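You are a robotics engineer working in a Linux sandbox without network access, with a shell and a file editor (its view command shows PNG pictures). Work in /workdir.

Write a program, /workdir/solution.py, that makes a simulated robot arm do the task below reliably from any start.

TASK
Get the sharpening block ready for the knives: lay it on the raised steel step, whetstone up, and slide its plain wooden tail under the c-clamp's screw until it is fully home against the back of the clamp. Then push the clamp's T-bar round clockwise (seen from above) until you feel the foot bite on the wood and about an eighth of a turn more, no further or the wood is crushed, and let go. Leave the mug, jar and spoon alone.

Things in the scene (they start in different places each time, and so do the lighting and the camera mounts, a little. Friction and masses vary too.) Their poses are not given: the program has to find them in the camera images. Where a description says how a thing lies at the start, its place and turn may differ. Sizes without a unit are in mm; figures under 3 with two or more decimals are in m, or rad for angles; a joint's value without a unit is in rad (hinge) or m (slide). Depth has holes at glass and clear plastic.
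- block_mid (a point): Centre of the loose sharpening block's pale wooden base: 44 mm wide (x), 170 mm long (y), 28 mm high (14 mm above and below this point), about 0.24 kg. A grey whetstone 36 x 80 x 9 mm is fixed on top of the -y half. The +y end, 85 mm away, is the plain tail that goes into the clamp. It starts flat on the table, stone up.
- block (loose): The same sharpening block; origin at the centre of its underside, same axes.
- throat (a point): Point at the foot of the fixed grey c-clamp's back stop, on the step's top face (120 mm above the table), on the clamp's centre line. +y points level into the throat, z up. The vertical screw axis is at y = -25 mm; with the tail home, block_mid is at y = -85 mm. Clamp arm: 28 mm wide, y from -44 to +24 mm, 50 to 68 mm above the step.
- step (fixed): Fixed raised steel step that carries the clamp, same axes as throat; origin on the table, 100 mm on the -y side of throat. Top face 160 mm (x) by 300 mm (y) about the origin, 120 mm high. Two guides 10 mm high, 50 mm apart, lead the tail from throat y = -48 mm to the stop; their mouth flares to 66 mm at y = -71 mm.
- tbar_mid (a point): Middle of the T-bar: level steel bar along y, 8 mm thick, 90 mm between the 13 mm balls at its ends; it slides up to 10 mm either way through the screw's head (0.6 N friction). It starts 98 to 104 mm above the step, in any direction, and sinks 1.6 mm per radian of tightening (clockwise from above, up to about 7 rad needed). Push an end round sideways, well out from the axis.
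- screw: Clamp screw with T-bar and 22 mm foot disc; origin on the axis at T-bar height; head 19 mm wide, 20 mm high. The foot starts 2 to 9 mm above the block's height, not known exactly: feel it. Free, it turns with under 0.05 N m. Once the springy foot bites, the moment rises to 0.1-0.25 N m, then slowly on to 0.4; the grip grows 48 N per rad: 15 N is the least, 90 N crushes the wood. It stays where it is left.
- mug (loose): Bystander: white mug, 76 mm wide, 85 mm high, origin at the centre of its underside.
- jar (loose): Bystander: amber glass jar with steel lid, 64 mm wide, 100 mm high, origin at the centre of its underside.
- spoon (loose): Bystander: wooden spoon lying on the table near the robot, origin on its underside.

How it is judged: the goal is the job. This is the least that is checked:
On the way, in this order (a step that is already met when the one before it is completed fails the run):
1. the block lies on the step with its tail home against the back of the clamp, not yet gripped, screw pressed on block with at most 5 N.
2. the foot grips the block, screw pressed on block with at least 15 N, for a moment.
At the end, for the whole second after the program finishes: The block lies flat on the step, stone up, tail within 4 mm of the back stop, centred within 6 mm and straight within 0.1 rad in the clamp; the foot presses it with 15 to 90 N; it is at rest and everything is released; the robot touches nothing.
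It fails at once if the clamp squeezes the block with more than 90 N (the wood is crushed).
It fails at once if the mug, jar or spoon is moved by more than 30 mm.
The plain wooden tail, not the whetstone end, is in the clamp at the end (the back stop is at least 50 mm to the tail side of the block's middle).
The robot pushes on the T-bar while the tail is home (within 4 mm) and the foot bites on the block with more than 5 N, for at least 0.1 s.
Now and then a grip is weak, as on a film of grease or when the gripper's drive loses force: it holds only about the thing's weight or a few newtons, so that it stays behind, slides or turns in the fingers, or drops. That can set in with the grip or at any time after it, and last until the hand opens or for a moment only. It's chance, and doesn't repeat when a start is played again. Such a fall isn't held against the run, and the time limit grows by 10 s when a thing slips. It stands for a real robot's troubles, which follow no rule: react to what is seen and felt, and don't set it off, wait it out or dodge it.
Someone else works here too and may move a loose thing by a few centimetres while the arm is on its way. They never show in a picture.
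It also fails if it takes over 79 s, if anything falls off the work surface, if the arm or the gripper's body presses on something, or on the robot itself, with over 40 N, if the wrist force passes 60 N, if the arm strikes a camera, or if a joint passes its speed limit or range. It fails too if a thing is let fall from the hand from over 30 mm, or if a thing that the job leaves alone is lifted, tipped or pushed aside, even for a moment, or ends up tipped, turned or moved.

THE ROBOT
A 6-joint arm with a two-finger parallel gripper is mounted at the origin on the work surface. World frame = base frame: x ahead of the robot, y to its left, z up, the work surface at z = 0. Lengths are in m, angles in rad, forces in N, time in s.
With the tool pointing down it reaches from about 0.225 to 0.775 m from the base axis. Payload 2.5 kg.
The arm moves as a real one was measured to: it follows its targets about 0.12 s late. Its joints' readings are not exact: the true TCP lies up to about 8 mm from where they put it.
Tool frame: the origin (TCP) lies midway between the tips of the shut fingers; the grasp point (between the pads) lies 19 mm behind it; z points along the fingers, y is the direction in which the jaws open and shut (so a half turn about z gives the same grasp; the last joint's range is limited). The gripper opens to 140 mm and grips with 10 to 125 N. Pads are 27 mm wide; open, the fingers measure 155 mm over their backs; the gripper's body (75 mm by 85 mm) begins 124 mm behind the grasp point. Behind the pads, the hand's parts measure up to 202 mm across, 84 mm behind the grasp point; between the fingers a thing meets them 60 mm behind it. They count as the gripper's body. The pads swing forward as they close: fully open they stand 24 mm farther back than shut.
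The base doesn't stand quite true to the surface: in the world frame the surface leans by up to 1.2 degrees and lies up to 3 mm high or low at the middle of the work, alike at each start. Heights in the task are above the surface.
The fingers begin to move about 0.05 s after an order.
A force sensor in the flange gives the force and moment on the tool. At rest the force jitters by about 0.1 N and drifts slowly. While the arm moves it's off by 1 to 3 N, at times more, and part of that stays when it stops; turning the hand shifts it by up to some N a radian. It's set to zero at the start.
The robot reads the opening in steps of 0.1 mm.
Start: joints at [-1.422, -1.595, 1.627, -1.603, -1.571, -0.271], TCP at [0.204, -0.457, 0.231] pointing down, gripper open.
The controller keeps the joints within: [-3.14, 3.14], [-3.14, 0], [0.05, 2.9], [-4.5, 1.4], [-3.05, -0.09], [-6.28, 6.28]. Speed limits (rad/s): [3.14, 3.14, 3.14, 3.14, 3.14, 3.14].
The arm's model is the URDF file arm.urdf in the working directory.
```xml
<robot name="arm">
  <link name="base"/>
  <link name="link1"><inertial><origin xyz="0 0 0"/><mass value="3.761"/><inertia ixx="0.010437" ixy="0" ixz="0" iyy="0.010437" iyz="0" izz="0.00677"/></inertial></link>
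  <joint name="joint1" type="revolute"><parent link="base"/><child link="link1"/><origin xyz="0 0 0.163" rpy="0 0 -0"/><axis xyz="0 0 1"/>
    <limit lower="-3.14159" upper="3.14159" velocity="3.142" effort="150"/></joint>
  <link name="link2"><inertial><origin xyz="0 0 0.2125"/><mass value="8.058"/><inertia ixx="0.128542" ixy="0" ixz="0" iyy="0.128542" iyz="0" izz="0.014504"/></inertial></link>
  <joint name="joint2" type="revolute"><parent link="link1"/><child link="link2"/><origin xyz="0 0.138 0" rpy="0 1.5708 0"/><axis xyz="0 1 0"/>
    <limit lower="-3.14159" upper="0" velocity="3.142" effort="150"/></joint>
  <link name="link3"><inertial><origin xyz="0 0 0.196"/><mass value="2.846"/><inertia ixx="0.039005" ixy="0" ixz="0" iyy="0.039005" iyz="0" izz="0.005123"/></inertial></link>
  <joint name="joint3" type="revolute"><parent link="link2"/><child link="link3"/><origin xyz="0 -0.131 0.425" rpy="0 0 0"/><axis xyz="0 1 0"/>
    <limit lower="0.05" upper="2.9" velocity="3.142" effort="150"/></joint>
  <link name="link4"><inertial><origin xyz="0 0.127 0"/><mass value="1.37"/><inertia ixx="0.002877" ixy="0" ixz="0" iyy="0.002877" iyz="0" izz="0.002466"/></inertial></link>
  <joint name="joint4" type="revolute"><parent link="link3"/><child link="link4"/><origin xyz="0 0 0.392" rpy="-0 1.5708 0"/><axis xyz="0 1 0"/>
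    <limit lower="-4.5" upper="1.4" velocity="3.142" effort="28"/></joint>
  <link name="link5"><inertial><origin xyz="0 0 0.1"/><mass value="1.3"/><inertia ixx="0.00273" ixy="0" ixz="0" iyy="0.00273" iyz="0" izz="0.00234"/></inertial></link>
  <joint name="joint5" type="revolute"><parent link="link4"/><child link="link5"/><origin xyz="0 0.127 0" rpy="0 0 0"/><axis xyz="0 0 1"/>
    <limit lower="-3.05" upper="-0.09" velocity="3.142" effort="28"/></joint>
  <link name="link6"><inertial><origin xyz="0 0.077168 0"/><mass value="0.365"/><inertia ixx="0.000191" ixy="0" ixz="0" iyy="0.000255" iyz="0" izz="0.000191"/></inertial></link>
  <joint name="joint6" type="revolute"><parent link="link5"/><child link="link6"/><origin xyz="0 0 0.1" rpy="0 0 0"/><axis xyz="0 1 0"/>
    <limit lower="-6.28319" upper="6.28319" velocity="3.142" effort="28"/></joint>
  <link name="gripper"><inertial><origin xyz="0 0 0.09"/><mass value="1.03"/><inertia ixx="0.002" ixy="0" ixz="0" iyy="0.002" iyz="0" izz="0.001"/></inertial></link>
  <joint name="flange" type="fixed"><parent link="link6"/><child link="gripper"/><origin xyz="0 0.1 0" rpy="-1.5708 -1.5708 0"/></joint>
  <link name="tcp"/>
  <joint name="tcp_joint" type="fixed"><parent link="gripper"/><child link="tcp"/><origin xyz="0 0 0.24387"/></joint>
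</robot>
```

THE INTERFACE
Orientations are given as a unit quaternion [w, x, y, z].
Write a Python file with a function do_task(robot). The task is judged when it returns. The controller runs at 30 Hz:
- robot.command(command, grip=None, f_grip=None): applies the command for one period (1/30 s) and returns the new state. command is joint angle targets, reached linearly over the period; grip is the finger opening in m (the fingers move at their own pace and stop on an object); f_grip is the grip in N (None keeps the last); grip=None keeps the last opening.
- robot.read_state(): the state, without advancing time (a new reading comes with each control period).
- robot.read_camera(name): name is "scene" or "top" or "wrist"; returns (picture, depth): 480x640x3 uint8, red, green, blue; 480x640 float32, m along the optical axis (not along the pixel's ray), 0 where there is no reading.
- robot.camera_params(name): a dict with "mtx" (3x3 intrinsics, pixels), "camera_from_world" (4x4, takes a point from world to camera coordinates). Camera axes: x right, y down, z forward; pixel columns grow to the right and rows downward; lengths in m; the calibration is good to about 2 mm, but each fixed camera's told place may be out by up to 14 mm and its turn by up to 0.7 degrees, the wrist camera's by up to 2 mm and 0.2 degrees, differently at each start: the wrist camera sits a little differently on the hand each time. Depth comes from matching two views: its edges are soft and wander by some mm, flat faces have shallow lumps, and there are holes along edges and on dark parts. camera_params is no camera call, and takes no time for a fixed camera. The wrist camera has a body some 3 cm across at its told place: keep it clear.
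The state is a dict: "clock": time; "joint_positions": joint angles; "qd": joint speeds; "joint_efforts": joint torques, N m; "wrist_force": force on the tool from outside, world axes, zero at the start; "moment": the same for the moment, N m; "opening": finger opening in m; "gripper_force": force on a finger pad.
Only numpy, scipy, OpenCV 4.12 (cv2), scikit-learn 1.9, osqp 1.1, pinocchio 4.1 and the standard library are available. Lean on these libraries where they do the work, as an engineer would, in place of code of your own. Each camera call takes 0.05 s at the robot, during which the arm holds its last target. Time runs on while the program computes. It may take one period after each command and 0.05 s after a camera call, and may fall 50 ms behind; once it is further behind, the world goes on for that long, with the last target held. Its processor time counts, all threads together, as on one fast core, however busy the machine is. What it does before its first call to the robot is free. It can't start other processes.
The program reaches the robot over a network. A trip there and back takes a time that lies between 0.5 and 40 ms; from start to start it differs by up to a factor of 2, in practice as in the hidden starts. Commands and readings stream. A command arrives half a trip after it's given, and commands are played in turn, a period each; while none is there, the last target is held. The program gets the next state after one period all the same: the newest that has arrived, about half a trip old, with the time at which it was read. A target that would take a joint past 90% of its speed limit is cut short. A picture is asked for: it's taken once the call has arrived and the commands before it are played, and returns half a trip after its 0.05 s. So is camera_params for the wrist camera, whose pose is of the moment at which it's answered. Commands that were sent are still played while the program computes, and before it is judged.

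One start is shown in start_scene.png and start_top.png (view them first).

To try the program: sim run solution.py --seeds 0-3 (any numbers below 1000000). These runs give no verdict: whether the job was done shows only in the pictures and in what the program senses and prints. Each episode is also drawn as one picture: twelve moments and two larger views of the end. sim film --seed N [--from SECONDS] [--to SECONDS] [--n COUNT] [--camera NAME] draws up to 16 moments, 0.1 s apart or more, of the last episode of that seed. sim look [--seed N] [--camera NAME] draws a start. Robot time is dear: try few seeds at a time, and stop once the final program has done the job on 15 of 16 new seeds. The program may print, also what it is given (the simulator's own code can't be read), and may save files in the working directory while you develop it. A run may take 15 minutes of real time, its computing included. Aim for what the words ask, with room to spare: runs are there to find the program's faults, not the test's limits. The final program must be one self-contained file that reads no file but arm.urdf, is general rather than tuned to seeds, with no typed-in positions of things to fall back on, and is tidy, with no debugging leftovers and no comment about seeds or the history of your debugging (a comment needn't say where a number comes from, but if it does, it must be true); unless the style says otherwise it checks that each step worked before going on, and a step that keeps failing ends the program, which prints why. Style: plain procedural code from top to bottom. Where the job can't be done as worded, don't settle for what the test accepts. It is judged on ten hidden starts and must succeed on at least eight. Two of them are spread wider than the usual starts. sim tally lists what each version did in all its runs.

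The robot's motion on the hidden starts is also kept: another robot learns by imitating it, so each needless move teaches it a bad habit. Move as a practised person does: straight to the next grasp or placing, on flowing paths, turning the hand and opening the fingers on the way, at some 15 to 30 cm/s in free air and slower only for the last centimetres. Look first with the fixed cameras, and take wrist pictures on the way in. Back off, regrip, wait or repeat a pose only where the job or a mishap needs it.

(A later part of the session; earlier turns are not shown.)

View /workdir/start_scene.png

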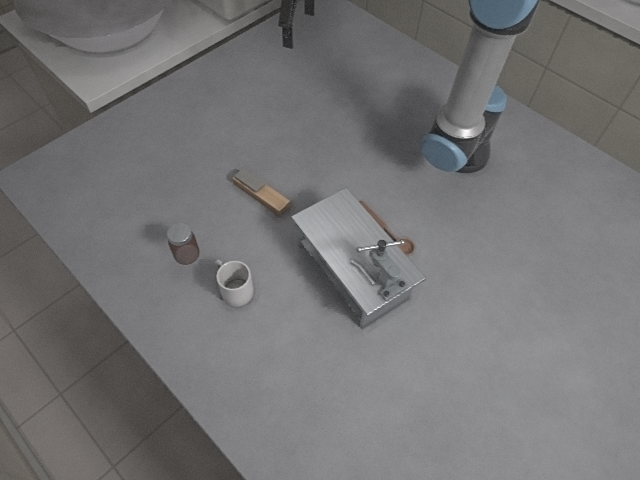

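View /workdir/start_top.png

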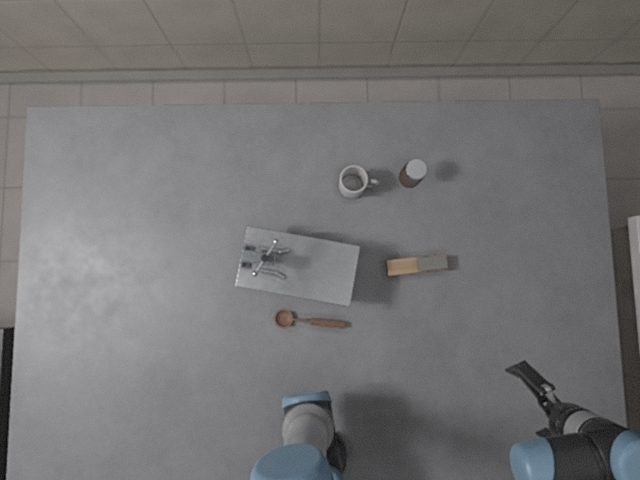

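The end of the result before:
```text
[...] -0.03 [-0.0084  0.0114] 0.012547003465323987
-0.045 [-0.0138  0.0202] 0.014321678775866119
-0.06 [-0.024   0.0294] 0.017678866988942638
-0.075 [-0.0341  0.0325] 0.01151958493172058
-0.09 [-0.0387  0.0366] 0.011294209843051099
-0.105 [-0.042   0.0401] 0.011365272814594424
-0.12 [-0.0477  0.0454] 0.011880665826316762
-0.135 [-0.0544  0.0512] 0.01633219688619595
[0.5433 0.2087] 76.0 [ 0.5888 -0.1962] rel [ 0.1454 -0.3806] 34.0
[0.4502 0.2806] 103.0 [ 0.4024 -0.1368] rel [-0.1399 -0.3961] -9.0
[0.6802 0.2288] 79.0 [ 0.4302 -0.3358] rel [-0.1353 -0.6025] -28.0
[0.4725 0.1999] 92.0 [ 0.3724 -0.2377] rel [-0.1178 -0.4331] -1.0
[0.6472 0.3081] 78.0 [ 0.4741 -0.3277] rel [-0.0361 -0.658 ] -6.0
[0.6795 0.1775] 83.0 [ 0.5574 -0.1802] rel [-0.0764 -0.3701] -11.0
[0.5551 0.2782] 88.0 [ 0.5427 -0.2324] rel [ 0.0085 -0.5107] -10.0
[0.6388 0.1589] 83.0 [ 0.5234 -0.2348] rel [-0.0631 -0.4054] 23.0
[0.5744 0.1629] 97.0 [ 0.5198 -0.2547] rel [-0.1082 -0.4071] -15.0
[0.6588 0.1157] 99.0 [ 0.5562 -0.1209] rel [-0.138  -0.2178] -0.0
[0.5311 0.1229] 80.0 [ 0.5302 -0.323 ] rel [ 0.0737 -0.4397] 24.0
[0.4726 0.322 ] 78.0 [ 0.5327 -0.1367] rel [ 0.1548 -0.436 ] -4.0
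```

```bash
cd /workdir; cat > solution.py <<'E'
"""Lay the sharpening block on the step, slide its tail into the c-clamp, tighten the screw.

Poses are 4x4 matrices in the world frame. "block" has its origin under the block's middle and
"throat" at the foot of the back stop; in both, y points to the tail end and z up.
"""
import os

import cv2
import numpy as np
import pinocchio as pin
from scipy.optimize import least_squares
from scipy.spatial.distance import cdist
from scipy.spatial.transform import Rotation

MODEL = pin.buildModelFromUrdf(os.path.join(os.path.dirname(os.path.abspath(__file__)), "arm.urdf"))
DATA = MODEL.createData()
TCP = MODEL.getFrameId("tcp")
DT = 1 / 30
FLANGE_TO_TCP = 0.244
PAD_HALF = np.array([0.0135, 0.0075])  # half section of the shut fingertips, tool x and y

BLOCK_HALF = np.array([0.022, 0.085])
BLOCK_HEIGHT = 0.028
STEP_HALF = np.array([0.080, 0.150])
STEP_HEIGHT = 0.120
STEP_Y = -0.100                        # middle of the step, from the throat
SCREW_Y = -0.025
BAR_RADIUS = 0.004

OPENING = 0.070
GRIP_FORCE = 60.0
SLIDE_GRIP_FORCE = 20.0
# (distance behind the block's middle, backward lean of the hand), best first: near the centre of
# mass, leaning clear of the T-bar. The others are for a block that lies close to something.
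GRASPS = [(0.015, 0.22), (0.030, 0.22), (0.045, 0.22), (0.045, 0.38), (0.062, 0.38)]
PUSH_RADIUS = 0.036
PUSH_HEIGHT = 0.080                    # fingertips between the clamp's arm and the T-bar
BITE_MOMENT = 0.075
EXTRA_TURN = np.pi / 4
MAX_TURN = 7.5
TRIES = 5


# ---------------------------------------------------------------- geometry

def shift(x=0.0, y=0.0, z=0.0):
    pose = np.eye(4)
    pose[:3, 3] = x, y, z
    return pose


def turn(axis, angle):
    pose = np.eye(4)
    pose[:3, :3] = Rotation.from_euler(axis, angle).as_matrix()
    return pose


def make_frame(origin, up, ahead):
    x = np.cross(ahead, up)
    x /= np.linalg.norm(x)
    pose = shift(*origin)
    pose[:3, :3] = np.column_stack([x, np.cross(up, x), up])
    return pose


def local(frame, points):
    return (points - frame[:3, 3]) @ frame[:3, :3]


def relative(frame, pose):
    return np.linalg.inv(frame) @ pose


def angle_between(a, b):
    return np.arccos(np.clip(a @ b, -1, 1))


def hand_pose(x, y, z, lean):
    """Tool pose in a block or throat frame: fingers down, jaws along x, camera on the +y side."""
    return shift(x, y, z) @ turn("x", lean) @ turn("z", np.pi / 2) @ turn("x", np.pi)


def grasp_pose(behind, lean):
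    return hand_pose(0, -behind + 0.010 * np.tan(lean), 0.003 + PAD_HALF[0] * np.sin(lean), lean)


def smoothstep(t):
    t = np.clip(t, 0, 1)
    return t * t * (3 - 2 * t)


# ---------------------------------------------------------------- motion

def forward(q):
    pin.framesForwardKinematics(MODEL, DATA, q)
    return DATA.oMf[TCP].homogeneous.copy()


def inverse(pose, q):
    for _ in range(20):
        now = forward(q)
        error = np.r_[pose[:3, 3] - now[:3, 3], pin.log3(pose[:3, :3] @ now[:3, :3].T)]
        if np.abs(error).max() < 1e-6:
            if np.all(q > MODEL.lowerPositionLimit) and np.all(q < MODEL.upperPositionLimit):
                return q
            break
        jacobian = pin.computeFrameJacobian(MODEL, DATA, q, TCP, pin.LOCAL_WORLD_ALIGNED)
        q = q + np.linalg.solve(jacobian, error)
    raise RuntimeError("the pose at %s is out of reach" % pose[:3, 3].round(3))


def send(arm, pose, grip=None, force=None):
    """Command one control period."""
    arm["q"], arm["target"] = inverse(pose, arm["q"]), pose
    state = arm["state"] = arm["robot"].command(arm["q"], grip=grip, f_grip=force)
    arm["wrenches"].append(np.r_[state["wrist_force"], state["moment"]])


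def hold(arm, periods, grip=None, force=None):
    for _ in range(periods):
        send(arm, arm["target"], grip, force)


def measured_pose(arm):
    return forward(np.asarray(arm["state"]["joint_positions"]))


def wrench(arm, periods):
    """Force and moment at the flange, averaged over the last periods."""
    return np.mean(arm["wrenches"][-periods:], axis=0)


def move(arm, poses, speed=0.28, grip=None, abort=None):
    """Flow through the poses, rounding the corners. False if abort() cut the move short."""
    lever = 0.13  # metres of path that one radian of turning counts as
    start = arm["target"]
    knots = [np.r_[p[:3, 3], lever * pin.log3(p[:3, :3] @ start[:3, :3].T)] for p in [start, *poses]]
    path = [knots[0]]
    for before, corner, after in zip(knots, knots[1:], knots[2:]):
        a, b = (corner + (k - corner) * min(0.5, 0.065 / (np.linalg.norm(k - corner) + 1e-9))
                for k in (before, after))
        path += [(1 - t) ** 2 * a + 2 * t * (1 - t) * corner + t * t * b for t in np.linspace(0, 1, 25)]
    path = np.array(path + [knots[-1]])
    length = np.r_[0, np.cumsum(np.linalg.norm(np.diff(path, axis=0), axis=1))]
    duration = length[-1] / speed + 0.45
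    times = np.arange(DT / 2, duration, DT)
    progress = np.cumsum(smoothstep(times / 0.4) * smoothstep((duration - times) / 0.5))
    for s in progress * length[-1] / progress[-1]:
        point = np.array([np.interp(s, length, column) for column in path.T])
        pose = shift(*point[:3])
        pose[:3, :3] = pin.exp3(point[3:] / lever) @ start[:3, :3]
        send(arm, pose, grip)
        if abort and abort():
            return False
    return True


def bump_guard(arm, limit):
    """A test for move(): has the force changed by more than the limit?"""
    zero = wrench(arm, 4)[:3]
    return lambda: np.linalg.norm(wrench(arm, 2)[:3] - zero) > limit


def give_way(arm):
    """Take back the part of the target that the lagging arm has not followed yet."""
    pose, target = measured_pose(arm), arm["target"]
    for t in (0.5, 1.0):
        send(arm, shift(*(t * (pose[:3, 3] - target[:3, 3]))) @ target)


# ---------------------------------------------------------------- vision

def grow(mask, pixels):
    return cv2.dilate(mask.astype(np.uint8), np.ones((2 * pixels + 1,) * 2, np.uint8)) > 0


def shrink(mask, pixels):
    return ~grow(~mask, pixels)


def largest_patch(mask):
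    count, labels, stats, _ = cv2.connectedComponentsWithStats(mask.astype(np.uint8))
    return labels == 1 + np.argmax(stats[1:, cv2.CC_STAT_AREA]) if count > 1 else mask


def thin_out(points, count):
    return points[::max(1, len(points) // count)].astype(float)


def look(arm, camera):
    """Take a picture: world points and rays per pixel, and masks of the hand and of bare wood."""
    picture, depth = arm["robot"].read_camera(camera)
    params = arm["robot"].camera_params(camera)
    pose = np.linalg.inv(params["camera_from_world"]).astype(np.float32)
    to_ray = pose[:3, :3] @ np.linalg.inv(params["mtx"]).astype(np.float32)
    rows, columns = (np.arange(n, dtype=np.float32) for n in depth.shape)
    rays = columns[None, :, None] * to_ray[:, 0] + (rows[:, None, None] * to_ray[:, 1] + to_ray[:, 2])
    points = pose[:3, 3] + rays * depth[..., None]
    hand = np.zeros(depth.shape, bool)
    if camera == "wrist":
        x, y, z = np.moveaxis(local(arm["target"].astype(np.float32), points), -1, 0)
        pads = (abs(x) < 0.018) & (abs(abs(y) - arm["state"]["opening"] / 2 - 0.005) < 0.008) & (z < 0.002)
        links = (abs(x) < 0.030) & (abs(y) < 0.11) & (z < -0.045)
        hand = grow((pads | links) & (depth > 0), 6)
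    colour = cv2.blur(picture, (3, 3)).astype(np.float32)
    wood = colour[..., 0] - colour[..., 2] > 0.22 * colour[..., 0] + 4
    return {"points": points, "rays": rays, "eye": pose[:3, 3], "depth": depth, "hand": hand, "wood": wood,
            "valid": (depth > 0) & ~hand, "focal": params["mtx"][0, 0]}


def fit_plane(points):
    """Centre and upward normal of the plane that most of the points lie in."""
    points = thin_out(points, 3000)
    for _ in range(4):
        centre = points.mean(axis=0)
        normal = np.linalg.eigh(np.cov(points.T))[1][:, 0]
        off = np.abs((points - centre) @ normal)
        points = points[off <= 3 * np.median(off)]
    return centre, normal * np.sign(normal[2])


def heights(view, centre, normal):
    return view["points"] @ normal.astype(np.float32) - np.float32(centre @ normal)


def find_level(view, z):
    """The roughly level face near world height z, and each pixel's height above it."""
    points = view["points"][::3, ::3][view["valid"][::3, ::3]]
    points = points[abs(points[:, 2] - z) < 0.035]
    if len(points) < 200:
        raise RuntimeError("no level face in sight at %.2f m" % z)
    centre, normal = fit_plane(points[abs(points[:, 2] - np.median(points[:, 2])) < 0.015])
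    return centre, normal, heights(view, centre, normal)


def fit_outline(view, frame, inside, outside, half):
    """Slide and turn the frame in its plane until a rectangle about it fits the visible outline."""
    edge = grow(inside, 2) & grow(outside, 2) & ~grow(view["valid"] & ~inside & ~outside, 0) & ~view["hand"]
    rays = thin_out(view["rays"][edge], 600) @ frame[:3, :3]
    eye = local(frame, view["eye"])
    outline = (eye - rays * (eye[2] / rays[:, 2:]))[:, :2]

    def misfit(p):
        c, s = np.cos(p[2]), np.sin(p[2])
        beyond = np.abs((outline - p[:2]) @ [[c, -s], [s, c]]) - half - p[3]
        return np.r_[beyond.max(axis=1), 0.05 * p[1], p[3]]

    fit = np.zeros(4)
    for scale in (0.008, 0.002):
        fit = least_squares(misfit, fit, loss="cauchy", f_scale=scale, x_scale=[1, 1, 10, 1],
                            max_nfev=15, ftol=1e-4).x
    if np.sum(abs(misfit(fit)) < 0.004) < 60:
        return None
    return frame @ shift(*fit[:2]) @ turn("z", fit[2])


def survey(view):
    """Rough throat pose, block pose and tall obstacles from a fixed camera."""
    _, _, height = find_level(view, 0.0)
    view["points"][..., 2] = height
    view["eye"][2] += np.median((height - view["eye"][2] - view["rays"][..., 2] * view["depth"])[view["valid"]])
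    reach = np.hypot(view["points"][..., 0], view["points"][..., 1])
    view["valid"] &= (reach > 0.22) & (reach < 0.95) & (view["points"][..., 0] > 0.1)
    face = largest_patch(shrink(view["valid"] & (abs(height - STEP_HEIGHT) < 0.015), 1))
    if face.sum() < 1000:
        raise RuntimeError("the step is not in sight")
    middle, size, angle = cv2.minAreaRect(view["points"][face][:, :2])
    angle = np.radians(angle) - (np.pi / 2 if size[0] > size[1] else 0)
    step = shift(*middle, STEP_HEIGHT) @ turn("z", angle)
    obstacles = view["points"][shrink(view["valid"] & (height > 0.05) & (height < 0.24), 0)]
    clamp = local(step, obstacles)
    clamp = clamp[(clamp[:, 2] > 0.04) & np.all(abs(clamp[:, :2]) < STEP_HALF, axis=1)]
    if len(clamp) < 20:
        raise RuntimeError("the clamp is not in sight")
    if np.median(clamp[:, 1]) < 0:
        step = step @ turn("z", np.pi)
    return step @ shift(y=-STEP_Y), thin_out(obstacles, 2500)


def find_throat(view, throat):
    """Refine the throat pose from the step's top face and edges in a wrist picture."""
    centre, normal, height = find_level(view, throat[2, 3])
    middle = (throat @ shift(y=STEP_Y))[:3, 3]
    step = make_frame(middle - normal * ((middle - centre) @ normal), normal, throat[:3, 1])
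    step = fit_outline(view, step, view["valid"] & (abs(height + 0.004) < 0.009),
                       view["valid"] & (height <= -0.013), STEP_HALF)
    if step is None:
        raise RuntimeError("the step's edges are not in sight")
    return step @ shift(y=-STEP_Y)


def find_block(view, flat_within):
    """Block pose from its bare tail and its outline, or None if it is not seen lying stone up.

    A block tilted by less than flat_within is taken to lie flat on what is under it.
    """
    centre, up, height = find_level(view, 0.0)
    wood = view["wood"] & view["valid"] & (height > 0.021) & (height < 0.25)
    if not wood.any():
        return None
    rim = max(1, round(0.005 * view["focal"] / np.median(view["depth"][wood])))
    wood = cv2.morphologyEx(wood.astype(np.uint8), cv2.MORPH_CLOSE, np.ones((3, 3), np.uint8)) > 0
    tail = largest_patch(shrink(wood, rim)) & view["valid"]
    if np.sum((view["depth"][tail] / view["focal"]) ** 2) < 3e-4:
        return None
    centre, normal = fit_plane(view["points"][tail])
    if angle_between(normal, up) < flat_within:
        normal = up
    height = heights(view, centre, normal)
    inside = view["valid"] & (height > -0.014) & (height < 0.016)
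    stone = shrink(inside & ~view["wood"] & (height > 0.002) | (view["depth"] == 0), 1) & view["valid"]
    stone[stone] = np.linalg.norm(view["points"][stone] - centre, axis=1) < 0.14
    stone = view["points"][largest_patch(stone) & view["valid"]]
    if len(stone) < 30:
        return None
    top = make_frame(centre, normal, centre - stone.mean(axis=0))
    top = top @ shift(y=np.percentile(local(top, stone)[:, 1], 97))
    inside[inside] = np.all(abs(local(top, view["points"][inside])[:, :2]) < BLOCK_HALF + 0.025, axis=1)
    top = fit_outline(view, top, inside, view["valid"] & (height <= -0.014), BLOCK_HALF)
    return None if top is None else top @ shift(z=-BLOCK_HEIGHT)


def find_bar(view, throat):
    """Direction of the T-bar in the throat frame."""
    points = local(throat @ shift(y=SCREW_Y), view["points"][shrink(view["valid"], 1)])
    radius = np.hypot(points[:, 0], points[:, 1])
    points = points[(abs(points[:, 2] - 0.102) < 0.016) & (radius > 0.015) & (radius < 0.065)]
    if len(points) < 100:
        raise RuntimeError("the T-bar is not in sight")
    x, y = np.linalg.eigh(points[:, :2].T @ points[:, :2])[1][:, 1]
    print("bar h", np.percentile(points[:, 2], 70))
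    return np.arctan2(y, x)


def things_around(view, block):
    """Points of whatever stands near the block."""
    points = view["points"][::3, ::3][shrink(view["valid"], 1)[::3, ::3]]
    near = local(block, points)
    own = np.all(abs(near[:, :2]) < BLOCK_HALF + 0.006, axis=1) & (near[:, 2] < 0.045)
    return thin_out(points[~own & (near[:, 2] > 0.007) & (np.hypot(near[:, 0], near[:, 1]) < 0.17)], 1500)


# ---------------------------------------------------------------- the block

def clearance(pose, obstacles):
    """Least distance between the obstacles and the open hand on its way down to the pose."""
    hand = []
    for back in np.arange(0, 0.17, 0.01):
        width, thickness = (OPENING / 2 + 0.008, 0.014) if back < 0.05 else (OPENING / 2 + 0.033, 0.018)
        if back > 0.135:
            thickness = 0.040
        across = [OPENING / 2, width] if back < 0.05 else np.linspace(0, width, 5)
        hand += [(x, side * y, -back) for x in (-thickness, 0, thickness) for y in across for side in (-1, 1)]
    hand = np.array(hand) @ pose[:3, :3].T + pose[:3, 3]
    obstacles = obstacles[np.linalg.norm(obstacles[:, :2] - pose[:2, 3], axis=1) < 0.15]
    if not len(obstacles):
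        return np.inf
    above = np.maximum(0, hand[:, 2:] - obstacles[:, 2])
    return np.sqrt(np.min(cdist(hand[:, :2], obstacles[:, :2], "sqeuclidean") + above ** 2))


def choose_grasp(block, clouds):
    """The first grasp with room around it in every cloud of obstacles, else the roomiest."""
    enough = 0.012
    scores = []
    for behind, lean in GRASPS:
        room = [clearance(block @ grasp_pose(behind, lean), cloud) for cloud in clouds]
        if min(room) >= enough:
            return grasp_pose(behind, lean)
        scores.append(np.minimum(room, enough) @ np.arange(1, len(room) + 1))
    return grasp_pose(*GRASPS[np.argmax(scores)])


def holding(arm):
    return abs(arm["state"]["opening"] - 2 * BLOCK_HALF[0]) < 0.003


def pick(arm, block, obstacles):
    """Look at the block on the way in and grip it. Returns its pose in the hand, or None."""
    pose = block @ choose_grasp(block, [obstacles])
    hover = shift(z=0.065 if clearance(pose, obstacles) > 0.035 else 0.135) @ pose
    above = shift(z=max(0.0, 0.17 - hover[2, 3])) @ hover
    above[:2, 3] += 0.15 * (arm["target"] - hover)[:2, 3] * (hover[2, 3] < 0.1)
    move(arm, [above, hover], grip=OPENING)
    hold(arm, 1)
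    view = look(arm, "wrist")
    seen = find_block(view, 0.07)
    if seen is None:
        return None
    print("hover", relative(block, seen)[:3, 3], arm["state"]["clock"])
    grasp = choose_grasp(seen, [obstacles, things_around(view, seen)])
    pose = seen @ grasp
    print("grasp", grasp[:3, 3])
    above = shift(z=0.75 * (hover[2, 3] - pose[2, 3])) @ pose
    if not move(arm, [above, pose], 0.18, abort=bump_guard(arm, 9)):
        give_way(arm)
        return None
    hold(arm, 1)
    for _ in range(25):
        before = arm["state"]["opening"]
        hold(arm, 1, 0.0, GRIP_FORCE)
        if before - arm["state"]["opening"] < 0.0003 and arm["state"]["opening"] < OPENING - 0.005:
            break
    return np.linalg.inv(grasp) if holding(arm) else None


def carry(arm, throat, held):
    """Lift the block and bring it over the step's open end. False if it slipped on the way."""
    over = throat @ shift(y=-0.225, z=0.035) @ np.linalg.inv(held)
    lifted = shift(z=max(0.02, over[2, 3] - arm["target"][2, 3])) @ arm["target"]
    bumped = bump_guard(arm, 18)
    return move(arm, [lifted, over], 0.24, abort=lambda: bumped() or not holding(arm))


def lay_down(arm, throat, held):
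    """Lower the block onto the step just ahead of the guides, tail first, until it is felt."""
    landing = throat @ shift(y=-0.170, z=0.004) @ turn("x", -0.008) @ np.linalg.inv(held)
    move(arm, [landing], 0.15)
    zero = wrench(arm, 4)
    for _ in range(45):
        send(arm, shift(*(-0.010 * DT * throat[:3, 2])) @ arm["target"], 0.0, SLIDE_GRIP_FORCE)
        if (wrench(arm, 2) - zero)[:3] @ throat[:3, 2] > 2.5:
            give_way(arm)
            print("landed", relative(throat, arm["target"] @ held)[:3, 3], arm["state"]["clock"])
            return zero
    return None


def slide_home(arm, throat, held, zero):
    """Slide the block along the step, yielding to the step and the guides, until the stop is felt."""
    axes = throat[:3, :3]
    for period in range(200):
        to_go = -BLOCK_HALF[1] - relative(throat, arm["target"] @ held)[1, 3]
        force = (wrench(arm, 2) - zero)[:3] @ axes
        if force[1] < (-7 if to_go < 0.006 else -12) or to_go < -0.010 or not holding(arm):
            break
        sideways = 0.0006 * (force[0] - np.clip(force[0], -1.5, 1.5))
        ahead = np.clip(3 * (to_go - 0.002), 0.009, 0.08) * smoothstep((period + 1) / 8)
        upward = np.clip(0.0004 * (force[2] - 3), -0.002, 0.004)
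        send(arm, shift(*(axes @ [sideways, ahead, upward] * DT)) @ arm["target"], 0.0, SLIDE_GRIP_FORCE)
    give_way(arm)
    print("home", force, relative(throat, arm["target"] @ held)[:3, 3], arm["state"]["clock"])


def let_go(arm, throat):
    """Open, and rise to where the wrist camera sees the block and the whole clamp."""
    hold(arm, 4, OPENING)
    here = local(throat, arm["target"][:3, 3])
    clear = shift(*(throat[:3, :3] @ [0, -0.010, 0.05])) @ arm["target"]
    move(arm, [clear, throat @ hand_pose(here[0], min(here[1] - 0.010, -0.110), PUSH_HEIGHT + 0.005, 0.15)], 0.2)
    hold(arm, 1)


def is_home(block, throat):
    pose = relative(throat, block)
    print("block", pose[:3, 3], pose[0, 1], pose[2, 1])
    return (abs(pose[0, 3]) < 0.005 and pose[1, 3] > -BLOCK_HALF[1] - 0.003 and abs(pose[2, 3]) < 0.004
            and abs(pose[0, 1]) < 0.08)


# ---------------------------------------------------------------- the screw

def bar_angle(finger):
    """Direction of the bar end that the fingertips push ahead of them from the given direction."""
    bar = finger - 0.45
    for _ in range(5):
        lead = PAD_HALF[0] * abs(np.cos(bar)) + PAD_HALF[1] * abs(np.sin(bar)) + BAR_RADIUS
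        bar = finger - np.arcsin(lead / PUSH_RADIUS)
    return bar


def tighten(arm, throat, bar):
    """Push a bar end round with the shut fingertips, an eighth of a turn past the bite."""
    screw = throat @ shift(y=SCREW_Y)

    def on_circle(angle, radius=PUSH_RADIUS, rise=0.0):
        return screw @ hand_pose(radius * np.cos(angle), radius * np.sin(angle), PUSH_HEIGHT + rise, 0)

    # Come in between the bar's ends, on the side where the hand already is.
    bar = -np.pi / 2 - (-np.pi / 2 - bar) % np.pi
    finger = np.clip(-np.pi / 2, bar + 1.0, bar + np.pi - 1.0)
    if not move(arm, [on_circle(finger, 0.085), on_circle(finger)], 0.15, 0.0, bump_guard(arm, 12)):
        give_way(arm)
        raise RuntimeError("the fingers met something on the way to the T-bar")
    hold(arm, 6)
    zero = wrench(arm, 3)

    bite, speed = None, 0.0
    while True:
        tool = local(screw, measured_pose(arm)[:3, 3])
        pushed = bar_angle(finger + (np.arctan2(tool[1], tool[0]) - finger + np.pi) % (2 * np.pi) - np.pi)
        # The flange's moment gives the fingertips' force far more finely than its force does.
        moment = (wrench(arm, 3) - zero)[3:] @ screw[:3, :3]
        force = np.array([-moment[1], moment[0]]) / (FLANGE_TO_TCP - 0.012)
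        resistance = moment[2] + tool[0] * force[1] - tool[1] * force[0]
        arm["robot"].note = (resistance, pushed - bar, moment[2])
        if resistance < BITE_MOMENT:
            bite = None
        elif bite is None:
            bite = pushed + speed * 2 * DT
        if resistance > 0.6 or (bite is None and bar - pushed > MAX_TURN):
            bite = None
            break
        if bite is not None and bite - pushed > EXTRA_TURN - 0.04:
            break
        to_go = np.inf if bite is None else EXTRA_TURN - (bite - bar_angle(finger))
        speed = np.clip(5 * to_go, 0.1, min(1.5, speed + 5 * DT))
        finger -= speed * DT
        send(arm, on_circle(finger))
    print("turned", bar - pushed, bite and bar - bite, resistance, arm["state"]["clock"])
    move(arm, [on_circle(finger + 0.3, rise=0.003), on_circle(finger + 0.35, rise=0.08)], 0.15)
    hold(arm, 4)
    if bite is None:
        raise RuntimeError("the screw jammed, or its foot never bit on the wood")


# ---------------------------------------------------------------- the job

def clamp_block(arm):
    view = look(arm, "top")
    throat, obstacles = survey(view)
    block = find_block(view, np.pi)
    held = pick(arm, block, obstacles)
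    assert held is not None
    assert carry(arm, throat, held)
    hold(arm, 1)
    view = look(arm, "wrist")
    t0 = throat
    throat = find_throat(view, throat)
    print("throat", relative(t0, throat)[:3, 3], relative(t0, throat)[0, 1])
    seen = relative(measured_pose(arm), find_block(view, 0.0))
    print("in hand", relative(held, seen)[:3, 3], pin.log3(relative(held, seen)[:3, :3]))
    zero = lay_down(arm, throat, held)
    slide_home(arm, throat, held, zero)
    let_go(arm, throat)
    view = look(arm, "wrist")
    t0 = throat
    throat = find_throat(view, throat)
    print("throat", relative(t0, throat)[:3, 3], relative(t0, throat)[0, 1])
    print(is_home(find_block(view, 0.07), throat))
    tighten(arm, throat, find_bar(view, throat))


def do_task(robot):
    state = robot.read_state()
    q = np.array(state["joint_positions"])
    arm = {"robot": robot, "state": state, "q": q, "target": forward(q), "wrenches": [np.zeros(6)]}
    try:
        clamp_block(arm)
    except RuntimeError as reason:
        print("Stopped:", reason)
E
cat > dev/run.py <<'E'
import sys,pickle,glob,os,traceback;sys.path.insert(0,'/workdir')
import numpy as np
np.set_printoptions(precision=4,suppress=True,linewidth=160)
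import solution as S
class W:
    def __init__(s,r): s.r=r;s.log=[];s.pics=[];s.note=(np.nan,)*3;s.st=None
    def read_state(s): s.st=s.r.read_state();return s.st
    def command(s,q,grip=None,f_grip=None):
        s.st=st=s.r.command(q,grip=grip,f_grip=f_grip);s.log.append(dict(st,qc=q,note=s.note));s.q=q;return st
    def read_camera(s,n): s.c=s.r.read_camera(n);return s.c
    def camera_params(s,n):
        p=s.r.camera_params(n);s.pics.append((n,s.c[0],s.c[1],p,s.st,getattr(s,'q',None)));return p
def do_task(robot):
    w=W(robot)
    try: S.do_task(w)
    except Exception: print(traceback.format_exc())
    k=len(glob.glob('/workdir/data/r*.pkl'));print('log',k)
    pickle.dump((w.log,w.pics),open('/workdir/data/r%03d.pkl'%k,'wb'))
E
cat > dev/t1.py <<'E'
import sys,pickle,glob,time;sys.path.insert(0,'/workdir')
import numpy as np, solution as S
np.set_printoptions(precision=4,suppress=True,linewidth=160)
class R:
    def __init__(s,c):s.c=c
    def read_camera(s,n):return s.c[0],s.c[1]
    def camera_params(s,n):return s.c[2]
for f in sorted(glob.glob('/workdir/data/g*.pkl')):
    d=pickle.load(open(f,'rb'))
    for n in ['top','scene']:
        t=time.time();v=S.look({'robot':R(d[n])},n);th,ob=S.survey(v);t1=time.time();b=S.find_block(v,np.pi);t2=time.time()
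        if b is None: print(n,None);continue
        g=S.choose_grasp(b,[ob]);t3=time.time()
        print(n,th[:3,3],th[:2,1],b[:3,3],b[:2,1],g[1,3].round(3),round(S.clearance(b@g,ob),3),np.array([t1-t,t2-t1,t3-t2]))
E
python3 dev/t1.py
```

```text
Traceback (most recent call last):
  File "/workdir/dev/t1.py", line 11, in <module>
    t=time.time();v=S.look({'robot':R(d[n])},n);th,ob=S.survey(v);t1=time.time();b=S.find_block(v,np.pi);t2=time.time()
                                                      ~~~~~~~~^^^
  File "/workdir/solution.py", line 267, in survey
    middle, size, angle = cv2.minAreaRect(view["points"][face][:, :2])
                          ~~~~~~~~~~~~~~~^^^^^^^^^^^^^^^^^^^^^^^^^^^^^
cv2.error: OpenCV(4.12.0) /io/opencv/modules/imgproc/src/convhull.cpp:143: error: (-215:Assertion failed) total >= 0 && (depth == CV_32F || depth == CV_32S) in function 'convexHull'
```

```bash
cd /workdir; python3 -c "
import pickle;d=pickle.load(open('data/g00.pkl','rb'));print(d['top'][1].dtype)"; sed -i 's/cv2.minAreaRect(view\["points"\]\[face\]\[:, :2\])/cv2.minAreaRect(view["points"][face][:, :2].astype(np.float32))/; s/^    params = arm\["robot"\].camera_params(camera)/    depth = depth.astype(np.float32)\n&/' solution.py; python3 dev/t1.py
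```

```text
float32
top [0.543  0.2092 0.12  ] [0.248  0.9688] [ 0.5876 -0.1928  0.0011] [-0.3253  0.9456] -0.013 inf [0.0338 0.0115 0.0005]
scene [0.5295 0.2106 0.12  ] [0.2367 0.9716] [ 0.5834 -0.1875  0.0021] [-0.2815  0.9595] -0.013 inf [0.0248 0.0136 0.0005]
top [0.4485 0.2788 0.12  ] [-0.2325  0.9726] [ 0.4029 -0.1351 -0.0015] [-0.065   0.9979] -0.013 inf [0.0185 0.0111 0.0006]
scene [0.4662 0.2637 0.12  ] [-0.2354  0.9719] [ 0.4234 -0.1473  0.0018] [-0.052   0.9986] -0.013 inf [0.0143 0.012  0.0005]
top [0.6763 0.2279 0.12  ] [0.1793 0.9838] [ 0.4332 -0.3326 -0.0004] [0.6137 0.7895] -0.013 inf [0.0165 0.0108 0.0005]
scene [0.6599 0.2362 0.12  ] [0.1954 0.9807] [ 0.4198 -0.3216  0.0024] [0.6025 0.7981] -0.013 inf [0.0147 0.0117 0.0005]
top [0.4724 0.1975 0.12  ] [-0.0404  0.9992] [ 0.3723 -0.2377  0.0002] [-0.0063  1.    ] -0.013 inf [0.0132 0.0104 0.0005]
scene [0.4764 0.208  0.12  ] [-0.0601  0.9982] [ 0.3793 -0.2263  0.0008] [0.0347 0.9994] -0.013 inf [0.0144 0.0116 0.0005]
top [0.6466 0.3074 0.12  ] [0.2091 0.9779] [ 0.474  -0.3271  0.001 ] [0.3189 0.9478] -0.013 inf [0.0151 0.011  0.0005]
scene [0.6448 0.3027 0.12  ] [0.2162 0.9763] [ 0.4859 -0.3285 -0.0001] [0.3449 0.9386] -0.013 inf [0.0137 0.0105 0.0005]
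top [0.6769 0.1758 0.12  ] [0.1257 0.9921] [ 0.558  -0.1788 -0.0019] [0.3194 0.9476] -0.013 0.116 [0.013  0.0108 0.0007]
scene [0.6766 0.1723 0.12  ] [0.0928 0.9957] [ 0.5685 -0.1887  0.0012] [0.3545 0.935 ] -0.013 0.082 [0.0139 0.0103 0.0007]
top [0.5546 0.2763 0.12  ] [0.0448 0.999 ] [ 0.5422 -0.234   0.0026] [0.2008 0.9796] -0.013 inf [0.0153 0.0125 0.0005]
scene [0.568  0.2795 0.12  ] [0.0676 0.9977] [ 0.5577 -0.2287 -0.0005] [0.1952 0.9808] -0.013 inf [0.0137 0.0117 0.0005]
top [0.6379 0.1585 0.12  ] [0.1282 0.9918] [ 0.5224 -0.2315  0.0005] [-0.2564  0.9666] -0.013 0.049 [0.0156 0.0108 0.0006]
scene [0.6319 0.1682 0.12  ] [0.1594 0.9872] [ 0.5137 -0.2169 -0.0024] [-0.1486  0.9889] -0.013 0.042 [0.014  0.0116 0.0006]
top [0.5771 0.1633 0.12  ] [-0.1049  0.9945] [ 0.5205 -0.2511  0.0001] [0.0991 0.9951] -0.013 inf [0.0148 0.0119 0.0005]
scene None
top [0.6581 0.1154 0.12  ] [-0.151   0.9885] [ 0.5566 -0.1202 -0.001 ] [-0.1628  0.9867] -0.041 0.017 [0.015  0.0111 0.0058]
scene [0.6424 0.1175 0.12  ] [-0.1345  0.9909] [ 0.5431 -0.1484 -0.0009] [-0.0981  0.9952] -0.058 0.012 [0.0142 0.0147 0.0052]
top [0.5309 0.1217 0.12  ] [0.174  0.9847] [ 0.5326 -0.3343 -0.0027] [-0.2704  0.9628] -0.013 inf [0.014  0.0117 0.0005]
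scene [0.5396 0.1286 0.12  ] [0.1901 0.9818] [ 0.5431 -0.3056 -0.0007] [-0.2012  0.9796] -0.013 0.057 [0.0146 0.0112 0.0006]
top [0.4726 0.3176 0.12  ] [0.2125 0.9772] [ 0.5328 -0.1354 -0.0003] [0.2617 0.9652] -0.013 inf [0.0161 0.0111 0.0005]
scene [0.4877 0.303  0.12  ] [0.2477 0.9688] [ 0.5429 -0.1547  0.0013] [0.2471 0.969 ] -0.013 inf [0.0148 0.0118 0.0005]
```

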